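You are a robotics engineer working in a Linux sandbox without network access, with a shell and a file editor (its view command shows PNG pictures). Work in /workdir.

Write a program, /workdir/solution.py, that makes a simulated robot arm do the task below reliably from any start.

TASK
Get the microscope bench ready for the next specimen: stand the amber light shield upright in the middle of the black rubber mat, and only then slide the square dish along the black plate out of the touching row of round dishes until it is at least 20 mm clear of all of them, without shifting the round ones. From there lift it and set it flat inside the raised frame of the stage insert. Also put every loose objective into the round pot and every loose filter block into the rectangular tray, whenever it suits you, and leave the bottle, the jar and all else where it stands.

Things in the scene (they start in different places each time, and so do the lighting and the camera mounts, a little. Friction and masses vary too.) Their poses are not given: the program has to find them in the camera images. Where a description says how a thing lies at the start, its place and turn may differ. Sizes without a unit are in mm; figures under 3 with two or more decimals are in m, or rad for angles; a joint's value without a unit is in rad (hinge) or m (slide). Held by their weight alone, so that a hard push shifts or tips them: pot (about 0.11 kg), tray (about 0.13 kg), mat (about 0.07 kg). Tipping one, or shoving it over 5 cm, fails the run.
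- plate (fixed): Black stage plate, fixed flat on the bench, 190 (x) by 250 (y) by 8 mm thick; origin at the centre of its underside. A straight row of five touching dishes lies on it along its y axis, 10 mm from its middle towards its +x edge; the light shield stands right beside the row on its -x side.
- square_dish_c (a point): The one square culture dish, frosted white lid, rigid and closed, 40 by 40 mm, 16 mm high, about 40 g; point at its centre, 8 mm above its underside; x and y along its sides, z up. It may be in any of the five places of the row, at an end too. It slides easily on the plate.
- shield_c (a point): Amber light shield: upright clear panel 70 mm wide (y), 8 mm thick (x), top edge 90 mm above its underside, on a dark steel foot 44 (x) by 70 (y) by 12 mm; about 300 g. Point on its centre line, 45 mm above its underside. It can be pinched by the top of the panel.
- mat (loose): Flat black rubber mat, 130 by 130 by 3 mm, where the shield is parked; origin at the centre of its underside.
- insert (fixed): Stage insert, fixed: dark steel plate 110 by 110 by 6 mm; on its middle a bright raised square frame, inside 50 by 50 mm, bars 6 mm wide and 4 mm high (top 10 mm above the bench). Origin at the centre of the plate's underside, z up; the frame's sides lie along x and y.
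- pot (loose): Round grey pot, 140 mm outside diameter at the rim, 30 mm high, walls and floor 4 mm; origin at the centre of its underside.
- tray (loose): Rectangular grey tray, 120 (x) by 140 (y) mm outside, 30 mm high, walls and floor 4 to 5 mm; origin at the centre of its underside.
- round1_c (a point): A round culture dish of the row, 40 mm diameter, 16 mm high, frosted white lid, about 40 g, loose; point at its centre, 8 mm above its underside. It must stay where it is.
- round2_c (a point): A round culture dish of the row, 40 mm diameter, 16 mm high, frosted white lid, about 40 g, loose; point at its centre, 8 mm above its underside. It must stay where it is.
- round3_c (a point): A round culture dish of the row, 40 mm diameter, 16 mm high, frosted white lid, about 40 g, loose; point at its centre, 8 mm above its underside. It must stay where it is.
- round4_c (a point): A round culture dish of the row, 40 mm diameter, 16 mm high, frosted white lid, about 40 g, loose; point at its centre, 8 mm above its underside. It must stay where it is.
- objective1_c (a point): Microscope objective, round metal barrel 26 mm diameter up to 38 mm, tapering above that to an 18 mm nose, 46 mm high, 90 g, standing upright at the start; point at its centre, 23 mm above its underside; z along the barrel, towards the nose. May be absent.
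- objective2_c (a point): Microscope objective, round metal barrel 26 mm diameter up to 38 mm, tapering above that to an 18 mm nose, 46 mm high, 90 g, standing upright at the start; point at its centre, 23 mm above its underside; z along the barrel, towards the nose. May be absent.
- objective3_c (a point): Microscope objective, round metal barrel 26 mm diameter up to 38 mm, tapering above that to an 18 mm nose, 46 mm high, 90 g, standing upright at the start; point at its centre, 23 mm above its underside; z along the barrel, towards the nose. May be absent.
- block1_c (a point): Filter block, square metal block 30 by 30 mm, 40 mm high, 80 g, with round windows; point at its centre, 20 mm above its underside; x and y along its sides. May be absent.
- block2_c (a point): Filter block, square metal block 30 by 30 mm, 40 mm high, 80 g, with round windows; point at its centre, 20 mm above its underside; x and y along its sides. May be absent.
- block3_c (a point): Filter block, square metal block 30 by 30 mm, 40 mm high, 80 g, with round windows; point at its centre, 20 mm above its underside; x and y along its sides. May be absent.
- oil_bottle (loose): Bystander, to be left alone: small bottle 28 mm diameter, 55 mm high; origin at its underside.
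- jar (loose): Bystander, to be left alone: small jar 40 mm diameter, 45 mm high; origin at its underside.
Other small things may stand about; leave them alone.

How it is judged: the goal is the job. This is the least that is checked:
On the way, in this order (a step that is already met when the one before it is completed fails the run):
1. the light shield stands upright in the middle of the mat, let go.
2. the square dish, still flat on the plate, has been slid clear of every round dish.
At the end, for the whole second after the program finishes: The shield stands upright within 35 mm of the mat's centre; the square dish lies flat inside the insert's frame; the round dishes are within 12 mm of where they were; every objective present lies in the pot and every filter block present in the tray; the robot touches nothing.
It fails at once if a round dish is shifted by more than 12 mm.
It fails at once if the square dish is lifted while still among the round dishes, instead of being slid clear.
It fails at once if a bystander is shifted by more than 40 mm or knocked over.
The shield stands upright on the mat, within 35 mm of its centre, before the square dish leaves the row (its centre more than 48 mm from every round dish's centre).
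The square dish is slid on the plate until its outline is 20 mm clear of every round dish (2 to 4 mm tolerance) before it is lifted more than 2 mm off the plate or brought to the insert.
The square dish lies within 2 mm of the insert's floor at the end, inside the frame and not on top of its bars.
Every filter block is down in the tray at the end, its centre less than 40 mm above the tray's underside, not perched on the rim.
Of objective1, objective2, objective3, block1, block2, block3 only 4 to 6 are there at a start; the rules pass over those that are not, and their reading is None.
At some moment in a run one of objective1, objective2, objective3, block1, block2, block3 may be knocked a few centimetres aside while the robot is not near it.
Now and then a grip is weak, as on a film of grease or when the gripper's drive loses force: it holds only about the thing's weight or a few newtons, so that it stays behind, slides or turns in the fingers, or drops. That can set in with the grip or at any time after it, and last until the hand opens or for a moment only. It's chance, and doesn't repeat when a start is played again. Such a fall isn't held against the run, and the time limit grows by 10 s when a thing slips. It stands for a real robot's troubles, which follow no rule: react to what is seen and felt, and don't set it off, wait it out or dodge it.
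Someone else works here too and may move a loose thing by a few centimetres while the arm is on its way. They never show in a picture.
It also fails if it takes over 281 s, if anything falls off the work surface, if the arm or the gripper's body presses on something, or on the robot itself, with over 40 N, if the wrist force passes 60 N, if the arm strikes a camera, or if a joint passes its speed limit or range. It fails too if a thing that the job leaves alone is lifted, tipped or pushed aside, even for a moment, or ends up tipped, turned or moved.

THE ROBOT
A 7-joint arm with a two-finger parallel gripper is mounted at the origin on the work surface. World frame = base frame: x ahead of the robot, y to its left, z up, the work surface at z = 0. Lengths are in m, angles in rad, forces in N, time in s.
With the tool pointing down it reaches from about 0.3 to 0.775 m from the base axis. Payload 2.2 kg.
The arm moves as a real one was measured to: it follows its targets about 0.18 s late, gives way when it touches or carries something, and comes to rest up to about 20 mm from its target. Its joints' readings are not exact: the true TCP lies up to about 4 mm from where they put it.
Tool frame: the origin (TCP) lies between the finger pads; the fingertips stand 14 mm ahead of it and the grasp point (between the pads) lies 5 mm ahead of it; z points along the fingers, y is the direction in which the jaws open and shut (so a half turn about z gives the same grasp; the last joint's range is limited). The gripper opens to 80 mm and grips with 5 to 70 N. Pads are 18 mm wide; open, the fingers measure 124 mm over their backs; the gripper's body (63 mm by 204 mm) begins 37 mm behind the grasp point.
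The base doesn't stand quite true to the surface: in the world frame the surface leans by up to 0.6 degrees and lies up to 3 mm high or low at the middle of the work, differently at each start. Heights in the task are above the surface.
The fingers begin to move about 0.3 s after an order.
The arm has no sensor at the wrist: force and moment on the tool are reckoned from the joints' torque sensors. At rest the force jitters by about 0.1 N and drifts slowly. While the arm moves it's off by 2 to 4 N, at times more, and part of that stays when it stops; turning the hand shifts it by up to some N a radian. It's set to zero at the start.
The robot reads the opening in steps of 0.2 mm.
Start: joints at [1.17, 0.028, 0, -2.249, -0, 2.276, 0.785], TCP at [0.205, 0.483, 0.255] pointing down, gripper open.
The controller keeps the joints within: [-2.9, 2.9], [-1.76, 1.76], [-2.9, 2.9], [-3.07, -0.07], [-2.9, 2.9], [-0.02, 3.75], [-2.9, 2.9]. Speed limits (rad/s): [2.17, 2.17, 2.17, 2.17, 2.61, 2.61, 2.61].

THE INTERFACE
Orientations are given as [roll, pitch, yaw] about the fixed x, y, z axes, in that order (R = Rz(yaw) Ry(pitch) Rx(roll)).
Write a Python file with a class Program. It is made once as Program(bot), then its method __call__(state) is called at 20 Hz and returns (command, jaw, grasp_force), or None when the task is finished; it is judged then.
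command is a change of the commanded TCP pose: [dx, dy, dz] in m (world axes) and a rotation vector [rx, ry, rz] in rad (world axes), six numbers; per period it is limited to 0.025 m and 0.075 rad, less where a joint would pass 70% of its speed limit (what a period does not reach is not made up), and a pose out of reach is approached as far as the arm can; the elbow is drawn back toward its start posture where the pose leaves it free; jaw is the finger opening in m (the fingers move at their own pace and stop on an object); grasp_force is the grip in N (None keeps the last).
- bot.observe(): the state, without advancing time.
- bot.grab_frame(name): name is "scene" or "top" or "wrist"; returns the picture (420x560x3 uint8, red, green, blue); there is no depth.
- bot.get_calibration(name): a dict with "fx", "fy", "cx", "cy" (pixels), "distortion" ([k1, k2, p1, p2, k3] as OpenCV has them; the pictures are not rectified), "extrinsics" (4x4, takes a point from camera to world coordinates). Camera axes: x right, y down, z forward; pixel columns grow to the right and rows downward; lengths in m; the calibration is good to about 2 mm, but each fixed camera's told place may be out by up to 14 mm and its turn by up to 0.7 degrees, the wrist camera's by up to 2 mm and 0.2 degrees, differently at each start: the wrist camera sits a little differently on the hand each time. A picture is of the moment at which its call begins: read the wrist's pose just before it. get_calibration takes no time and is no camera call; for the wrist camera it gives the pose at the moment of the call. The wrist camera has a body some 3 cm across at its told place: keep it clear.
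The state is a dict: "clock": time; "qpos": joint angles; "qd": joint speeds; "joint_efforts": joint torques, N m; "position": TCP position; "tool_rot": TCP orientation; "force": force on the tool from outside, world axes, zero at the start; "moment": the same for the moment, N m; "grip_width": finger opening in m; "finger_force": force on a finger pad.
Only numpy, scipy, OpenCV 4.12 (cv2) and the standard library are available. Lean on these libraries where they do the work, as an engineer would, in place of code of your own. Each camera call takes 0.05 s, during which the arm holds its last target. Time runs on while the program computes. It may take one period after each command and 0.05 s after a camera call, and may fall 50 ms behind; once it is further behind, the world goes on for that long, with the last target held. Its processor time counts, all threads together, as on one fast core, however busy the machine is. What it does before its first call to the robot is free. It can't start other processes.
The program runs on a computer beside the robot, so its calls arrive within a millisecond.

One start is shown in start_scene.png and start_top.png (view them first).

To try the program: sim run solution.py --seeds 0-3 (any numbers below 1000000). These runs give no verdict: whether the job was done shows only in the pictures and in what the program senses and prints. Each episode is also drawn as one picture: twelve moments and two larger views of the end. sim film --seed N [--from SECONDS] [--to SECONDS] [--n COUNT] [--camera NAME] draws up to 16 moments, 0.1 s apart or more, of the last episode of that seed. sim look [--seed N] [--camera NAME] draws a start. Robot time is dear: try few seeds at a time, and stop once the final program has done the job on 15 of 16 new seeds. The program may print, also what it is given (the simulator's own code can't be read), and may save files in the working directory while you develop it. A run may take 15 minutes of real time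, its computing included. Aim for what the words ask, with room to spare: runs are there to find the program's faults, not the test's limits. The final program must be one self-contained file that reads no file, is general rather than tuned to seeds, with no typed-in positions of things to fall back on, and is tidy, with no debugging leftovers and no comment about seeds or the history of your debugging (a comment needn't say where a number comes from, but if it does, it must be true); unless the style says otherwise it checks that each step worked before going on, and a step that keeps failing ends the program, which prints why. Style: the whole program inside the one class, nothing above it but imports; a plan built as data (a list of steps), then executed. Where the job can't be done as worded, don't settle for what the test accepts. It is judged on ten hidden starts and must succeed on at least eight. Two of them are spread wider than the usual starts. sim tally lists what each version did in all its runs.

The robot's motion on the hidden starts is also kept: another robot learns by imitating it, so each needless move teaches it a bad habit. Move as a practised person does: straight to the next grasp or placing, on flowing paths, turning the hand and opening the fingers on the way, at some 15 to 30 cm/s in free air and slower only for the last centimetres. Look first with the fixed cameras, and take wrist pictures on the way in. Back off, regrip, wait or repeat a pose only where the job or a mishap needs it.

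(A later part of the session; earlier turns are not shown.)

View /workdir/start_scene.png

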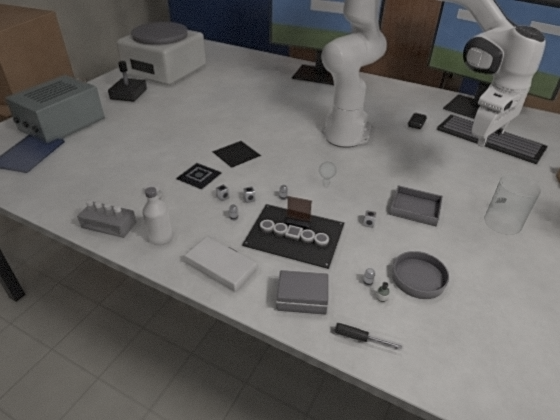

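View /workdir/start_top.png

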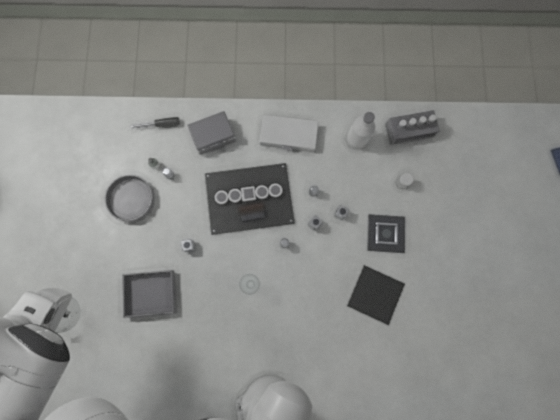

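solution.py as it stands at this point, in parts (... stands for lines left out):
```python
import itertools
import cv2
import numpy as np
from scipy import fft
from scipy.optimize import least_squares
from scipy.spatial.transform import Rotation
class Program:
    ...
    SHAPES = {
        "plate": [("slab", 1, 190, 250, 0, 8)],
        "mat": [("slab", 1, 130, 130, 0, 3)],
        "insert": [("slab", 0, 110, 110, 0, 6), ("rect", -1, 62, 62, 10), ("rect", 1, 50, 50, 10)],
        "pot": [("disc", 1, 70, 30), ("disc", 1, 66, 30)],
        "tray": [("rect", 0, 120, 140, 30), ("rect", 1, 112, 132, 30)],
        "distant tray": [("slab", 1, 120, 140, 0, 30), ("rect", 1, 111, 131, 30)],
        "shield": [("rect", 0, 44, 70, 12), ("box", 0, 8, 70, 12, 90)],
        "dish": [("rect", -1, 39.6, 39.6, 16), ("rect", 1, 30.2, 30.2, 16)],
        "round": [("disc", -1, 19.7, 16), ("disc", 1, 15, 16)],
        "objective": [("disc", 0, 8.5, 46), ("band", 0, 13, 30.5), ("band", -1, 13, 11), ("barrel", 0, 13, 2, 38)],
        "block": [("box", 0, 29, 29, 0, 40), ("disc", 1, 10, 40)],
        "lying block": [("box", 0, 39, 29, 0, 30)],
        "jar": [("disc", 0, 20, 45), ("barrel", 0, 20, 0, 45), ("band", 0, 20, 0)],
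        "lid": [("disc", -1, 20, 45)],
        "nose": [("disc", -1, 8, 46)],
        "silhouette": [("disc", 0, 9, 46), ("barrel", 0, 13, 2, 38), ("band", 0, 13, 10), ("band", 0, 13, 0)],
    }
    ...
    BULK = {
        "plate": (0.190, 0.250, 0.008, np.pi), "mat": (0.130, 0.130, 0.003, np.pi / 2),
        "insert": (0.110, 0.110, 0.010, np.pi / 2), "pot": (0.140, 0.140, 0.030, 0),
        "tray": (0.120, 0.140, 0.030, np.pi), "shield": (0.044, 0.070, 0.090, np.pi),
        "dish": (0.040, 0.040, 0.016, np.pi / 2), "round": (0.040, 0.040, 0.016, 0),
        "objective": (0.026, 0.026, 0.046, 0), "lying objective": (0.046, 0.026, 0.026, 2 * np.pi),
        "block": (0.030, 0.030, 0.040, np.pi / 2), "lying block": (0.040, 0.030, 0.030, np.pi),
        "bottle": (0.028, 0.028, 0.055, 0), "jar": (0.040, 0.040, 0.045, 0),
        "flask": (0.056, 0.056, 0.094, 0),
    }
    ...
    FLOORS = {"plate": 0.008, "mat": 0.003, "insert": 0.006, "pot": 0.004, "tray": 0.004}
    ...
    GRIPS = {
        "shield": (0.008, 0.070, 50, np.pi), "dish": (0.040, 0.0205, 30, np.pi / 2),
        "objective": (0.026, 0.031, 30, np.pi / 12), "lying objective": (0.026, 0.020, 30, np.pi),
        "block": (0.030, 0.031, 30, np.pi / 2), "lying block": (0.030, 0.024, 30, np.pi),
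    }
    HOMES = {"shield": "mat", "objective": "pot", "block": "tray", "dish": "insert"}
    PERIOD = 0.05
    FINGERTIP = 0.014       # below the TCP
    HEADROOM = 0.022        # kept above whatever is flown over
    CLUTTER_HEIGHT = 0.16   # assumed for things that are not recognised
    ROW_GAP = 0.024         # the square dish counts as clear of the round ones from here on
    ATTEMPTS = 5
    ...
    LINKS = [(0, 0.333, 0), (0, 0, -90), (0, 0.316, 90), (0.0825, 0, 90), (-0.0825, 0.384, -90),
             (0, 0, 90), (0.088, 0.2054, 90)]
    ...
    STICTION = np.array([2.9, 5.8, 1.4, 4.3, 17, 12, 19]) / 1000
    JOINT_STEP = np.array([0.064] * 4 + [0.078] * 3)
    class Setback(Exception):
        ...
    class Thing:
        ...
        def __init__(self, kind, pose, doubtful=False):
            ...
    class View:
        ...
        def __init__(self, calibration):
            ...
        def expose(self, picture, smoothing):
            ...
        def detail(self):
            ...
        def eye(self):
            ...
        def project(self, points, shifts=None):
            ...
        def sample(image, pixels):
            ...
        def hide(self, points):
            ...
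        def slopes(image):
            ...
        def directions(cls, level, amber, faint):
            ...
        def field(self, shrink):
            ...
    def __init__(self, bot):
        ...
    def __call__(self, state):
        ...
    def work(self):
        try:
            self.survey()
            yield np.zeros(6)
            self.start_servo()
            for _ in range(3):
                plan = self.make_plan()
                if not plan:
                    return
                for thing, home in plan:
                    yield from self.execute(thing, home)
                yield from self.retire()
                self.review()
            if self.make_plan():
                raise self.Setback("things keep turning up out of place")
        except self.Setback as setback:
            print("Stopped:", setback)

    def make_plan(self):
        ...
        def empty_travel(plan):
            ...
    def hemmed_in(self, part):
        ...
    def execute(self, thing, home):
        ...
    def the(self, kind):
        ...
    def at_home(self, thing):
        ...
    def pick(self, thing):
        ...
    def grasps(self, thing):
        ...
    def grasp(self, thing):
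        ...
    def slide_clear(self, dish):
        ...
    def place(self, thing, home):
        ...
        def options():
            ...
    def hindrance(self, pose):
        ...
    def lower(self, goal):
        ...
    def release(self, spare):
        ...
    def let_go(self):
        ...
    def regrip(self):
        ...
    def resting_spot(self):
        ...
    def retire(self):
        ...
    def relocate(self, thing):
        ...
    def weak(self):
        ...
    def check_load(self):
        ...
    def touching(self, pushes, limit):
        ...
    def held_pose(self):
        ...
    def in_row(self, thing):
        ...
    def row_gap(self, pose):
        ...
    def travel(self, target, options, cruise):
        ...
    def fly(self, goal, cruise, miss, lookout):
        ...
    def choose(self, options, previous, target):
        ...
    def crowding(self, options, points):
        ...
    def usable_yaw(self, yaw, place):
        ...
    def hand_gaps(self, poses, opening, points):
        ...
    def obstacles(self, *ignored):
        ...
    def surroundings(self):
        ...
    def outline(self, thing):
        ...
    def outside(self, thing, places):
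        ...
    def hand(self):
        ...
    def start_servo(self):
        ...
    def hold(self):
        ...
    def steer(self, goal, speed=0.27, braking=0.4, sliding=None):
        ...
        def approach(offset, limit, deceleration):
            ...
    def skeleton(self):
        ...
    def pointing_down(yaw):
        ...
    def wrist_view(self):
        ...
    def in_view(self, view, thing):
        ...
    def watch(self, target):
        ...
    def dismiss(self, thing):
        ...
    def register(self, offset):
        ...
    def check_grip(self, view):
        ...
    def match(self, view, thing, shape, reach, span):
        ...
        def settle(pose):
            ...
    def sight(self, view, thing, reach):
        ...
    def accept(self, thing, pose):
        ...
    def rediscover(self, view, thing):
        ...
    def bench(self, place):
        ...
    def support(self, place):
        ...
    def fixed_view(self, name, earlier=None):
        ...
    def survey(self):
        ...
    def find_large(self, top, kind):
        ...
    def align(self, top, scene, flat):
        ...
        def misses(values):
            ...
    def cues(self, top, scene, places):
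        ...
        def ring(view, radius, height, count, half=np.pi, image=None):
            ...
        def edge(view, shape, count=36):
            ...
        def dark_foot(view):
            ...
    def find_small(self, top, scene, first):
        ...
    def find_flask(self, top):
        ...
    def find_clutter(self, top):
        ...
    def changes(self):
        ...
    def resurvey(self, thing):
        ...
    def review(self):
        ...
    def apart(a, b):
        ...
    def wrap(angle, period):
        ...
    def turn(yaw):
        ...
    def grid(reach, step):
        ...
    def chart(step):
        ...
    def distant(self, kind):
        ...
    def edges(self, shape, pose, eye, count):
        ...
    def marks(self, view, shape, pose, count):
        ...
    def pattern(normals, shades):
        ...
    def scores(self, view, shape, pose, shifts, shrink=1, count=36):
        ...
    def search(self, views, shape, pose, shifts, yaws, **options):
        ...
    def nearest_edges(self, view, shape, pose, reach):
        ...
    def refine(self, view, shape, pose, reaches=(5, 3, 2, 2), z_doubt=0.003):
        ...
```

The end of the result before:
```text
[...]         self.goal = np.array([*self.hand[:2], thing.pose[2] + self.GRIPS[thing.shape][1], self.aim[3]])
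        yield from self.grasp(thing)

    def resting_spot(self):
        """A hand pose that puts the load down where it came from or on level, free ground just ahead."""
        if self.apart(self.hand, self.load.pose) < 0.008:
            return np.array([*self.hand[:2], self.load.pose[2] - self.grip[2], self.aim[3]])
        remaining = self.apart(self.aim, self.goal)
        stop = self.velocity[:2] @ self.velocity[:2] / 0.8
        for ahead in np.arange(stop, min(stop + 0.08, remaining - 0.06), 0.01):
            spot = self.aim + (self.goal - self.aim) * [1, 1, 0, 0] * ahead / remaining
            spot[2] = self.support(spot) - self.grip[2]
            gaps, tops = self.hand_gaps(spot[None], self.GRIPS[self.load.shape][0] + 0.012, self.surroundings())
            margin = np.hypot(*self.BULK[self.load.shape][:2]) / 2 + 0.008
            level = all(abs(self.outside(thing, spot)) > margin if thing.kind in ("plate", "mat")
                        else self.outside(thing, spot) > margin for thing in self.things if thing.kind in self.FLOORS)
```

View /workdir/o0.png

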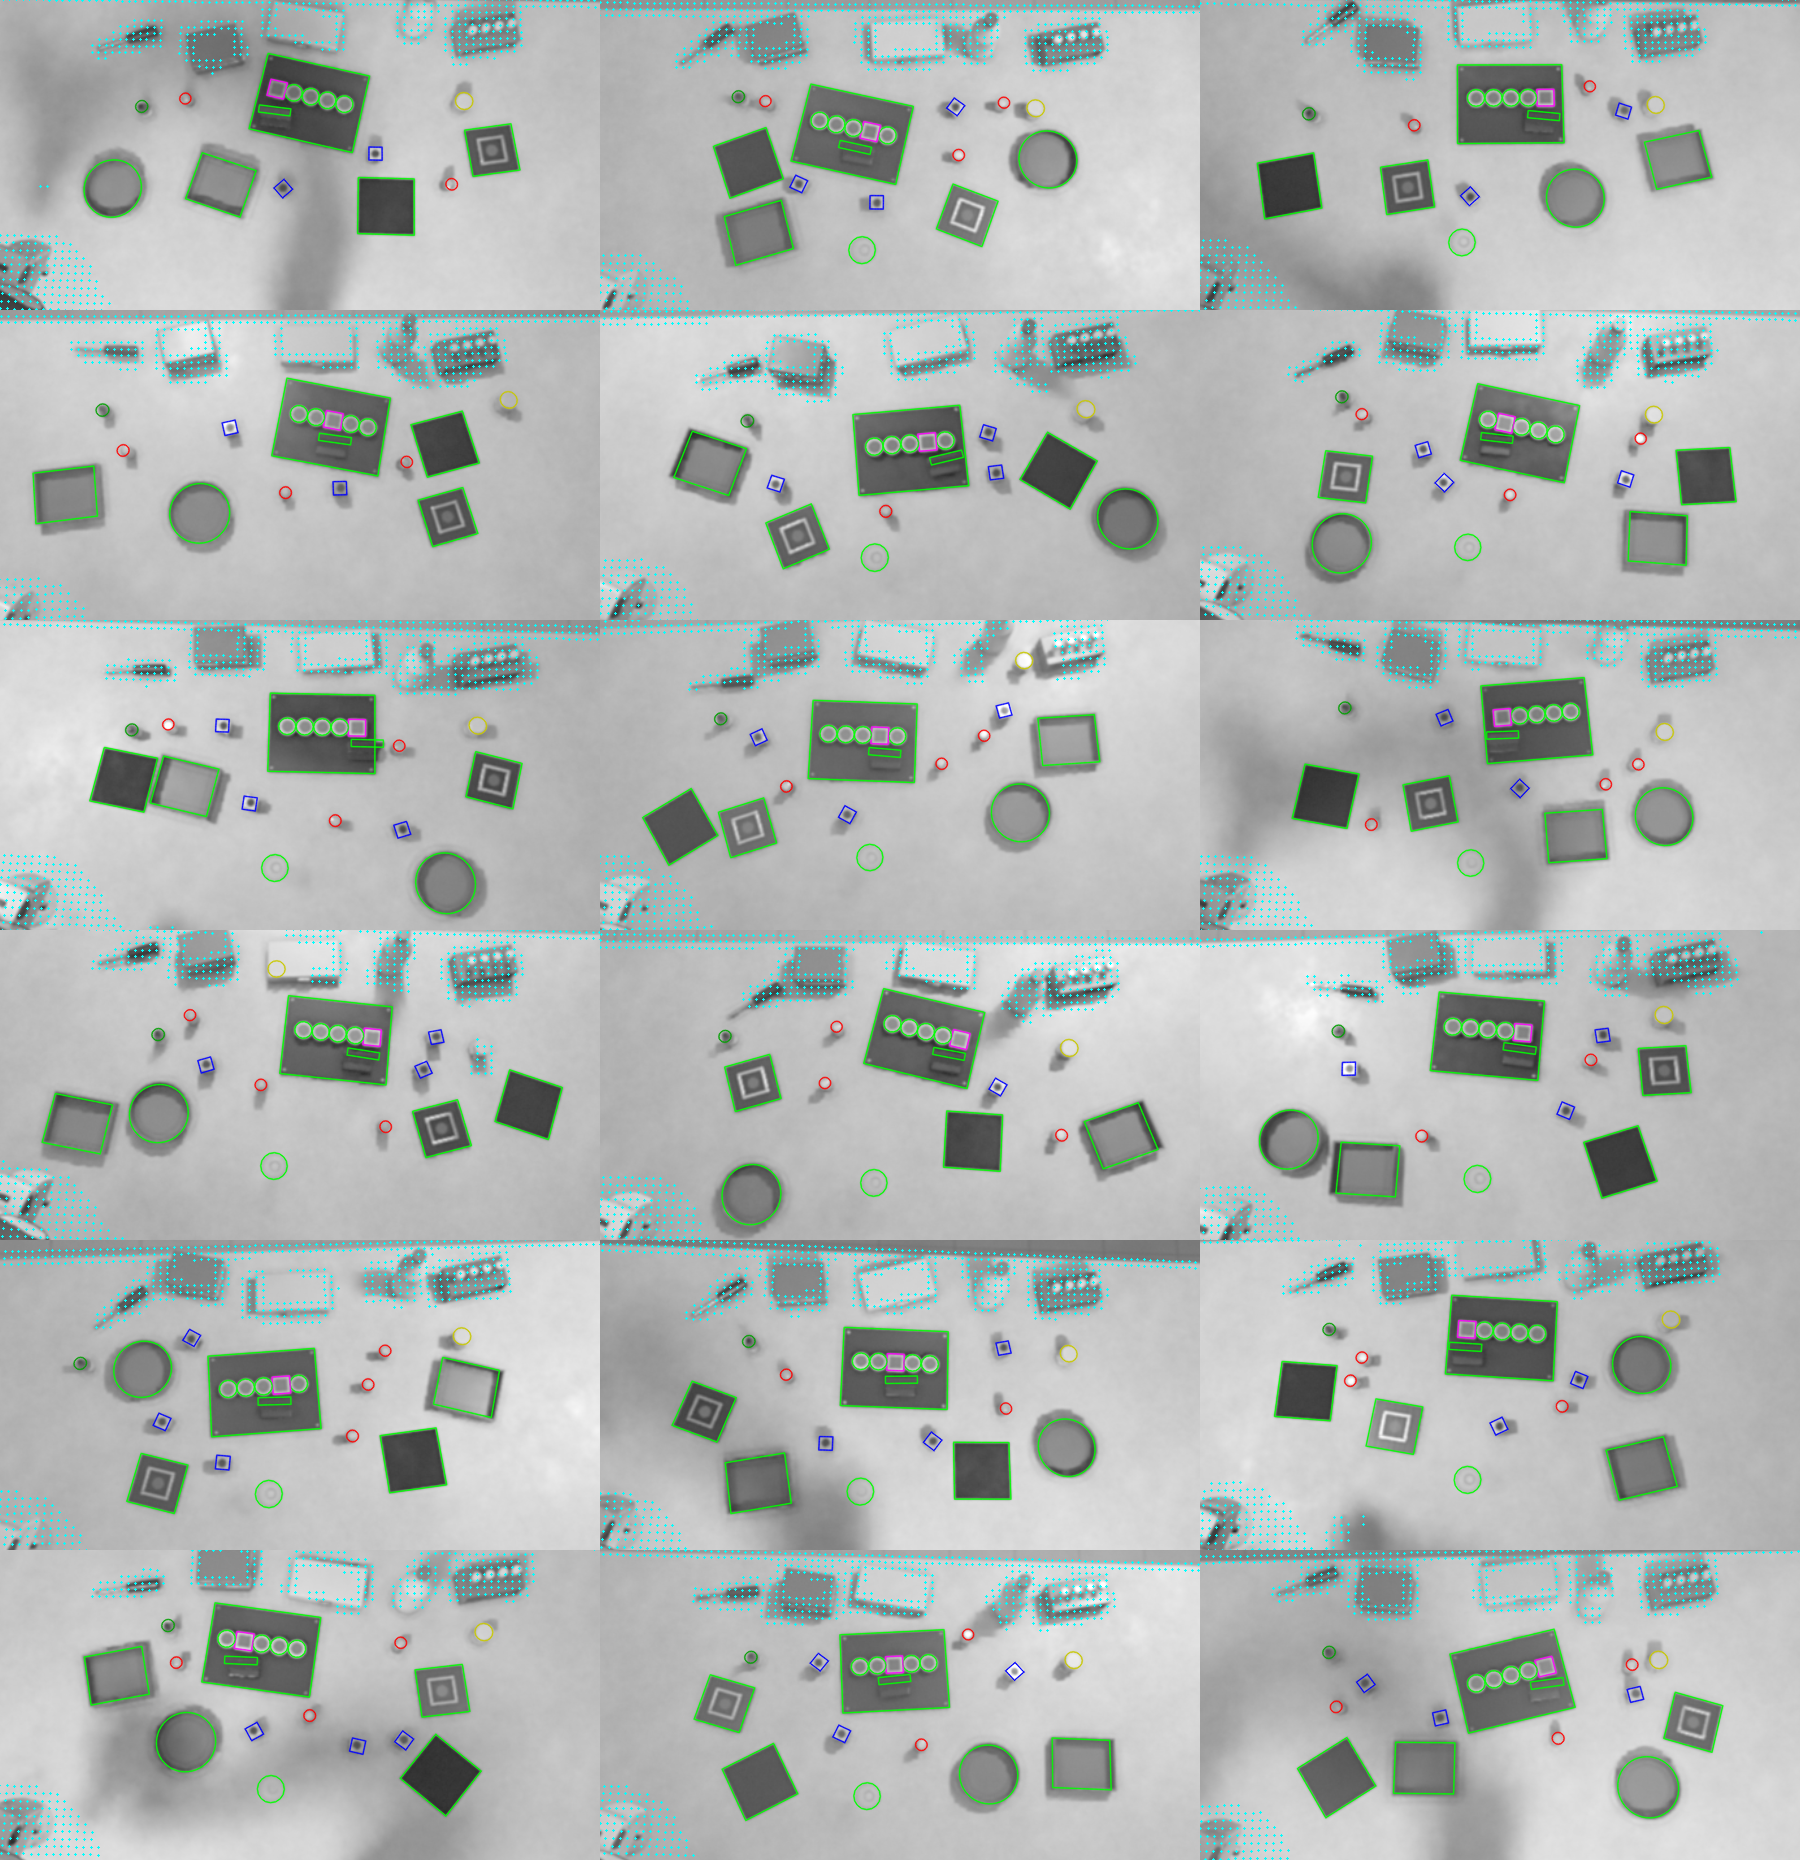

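```bash
cd /workdir && python3 - <<'E'
s=open('solution.py').read()
a='''            for _ in range(3):
                plan = self.make_plan()
                if not plan:
                    return
                for thing, home in plan:
                    yield from self.execute(thing, home)
                yield from self.retire()
                self.review()
            if self.make_plan():
                raise self.Setback("things keep turning up out of place")
'''
b='''            plan = self.make_plan()
            for _ in range(3):
                for thing, home in plan:
                    yield from self.execute(thing, home)
                yield from self.retire()
                self.review()
                plan = self.make_plan()
                if not plan:
                    print("In place:", ", ".join(thing.kind for thing in self.things if thing.kind in self.HOMES))
                    return
            raise self.Setback("things keep turning up out of place")
'''
assert a in s
open('solution.py','w').write(s.replace(a,b))
E
sim run solution.py --seeds 100-103; sim tally | tail -2
```

```text
seed 100: ran (52.43 s, 1.23 s of it while the program computed)
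  peaks (forces smoothed over 0.04 s; joint_speed as a share of its limit): {'wrist_N': 6.23, 'joint_speed': 0.43}; upsets: ['block1 knocked at 8.1 s']
  printed:
    In place: dish, shield, block, objective, objective, objective
seed 101: ran (51.59 s, 1.09 s of it while the program computed)
  peaks (forces smoothed over 0.04 s; joint_speed as a share of its limit): {'wrist_N': 6.67, 'joint_speed': 0.61}; upsets: ['objective3 knocked at 30.4 s']
  printed:
    Weak grip on the shield at 6.0 s: gripping it anew
    In place: dish, shield, block, block, block, objective
seed 102: ran (53.49 s, 1.19 s of it while the program computed)
  peaks (forces smoothed over 0.04 s; joint_speed as a share of its limit): {'wrist_N': 13.32, 'joint_speed': 0.64}; upsets: ['mat was moved 26 mm at 1.9 s', 'block2 knocked at 10.8 s']
  printed:
    In place: dish, shield, block, block, block, objective
seed 103: ran (49.57 s, 1.17 s of it while the program computed)
  peaks (forces smoothed over 0.04 s; joint_speed as a share of its limit): {'wrist_N': 7.68, 'joint_speed': 0.5}; upsets: ['mat was moved 18 mm at 6.2 s', 'block1 knocked at 23.5 s']
  printed:
    In place: dish, shield, block, block, objective, objective
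seed 100 drawn, picture: /workdir/pics/film_64_100.png
seed 101 drawn, picture: /workdir/pics/film_64_101.png
seed 102 drawn, picture: /workdir/pics/film_64_102.png
seed 103 drawn, picture: /workdir/pics/film_64_103.png
4 run
version 9, dev.py: 3 runs, on seeds 6-8; peak wrist force 10 N, highest fall 62 mm, largest shift of a thing to be left alone 0 mm
version 10, solution.py as it stands: 4 runs, on seeds 100-103; peak wrist force 13 N, highest fall 0 mm, largest shift of a thing to be left alone 1 mm
```

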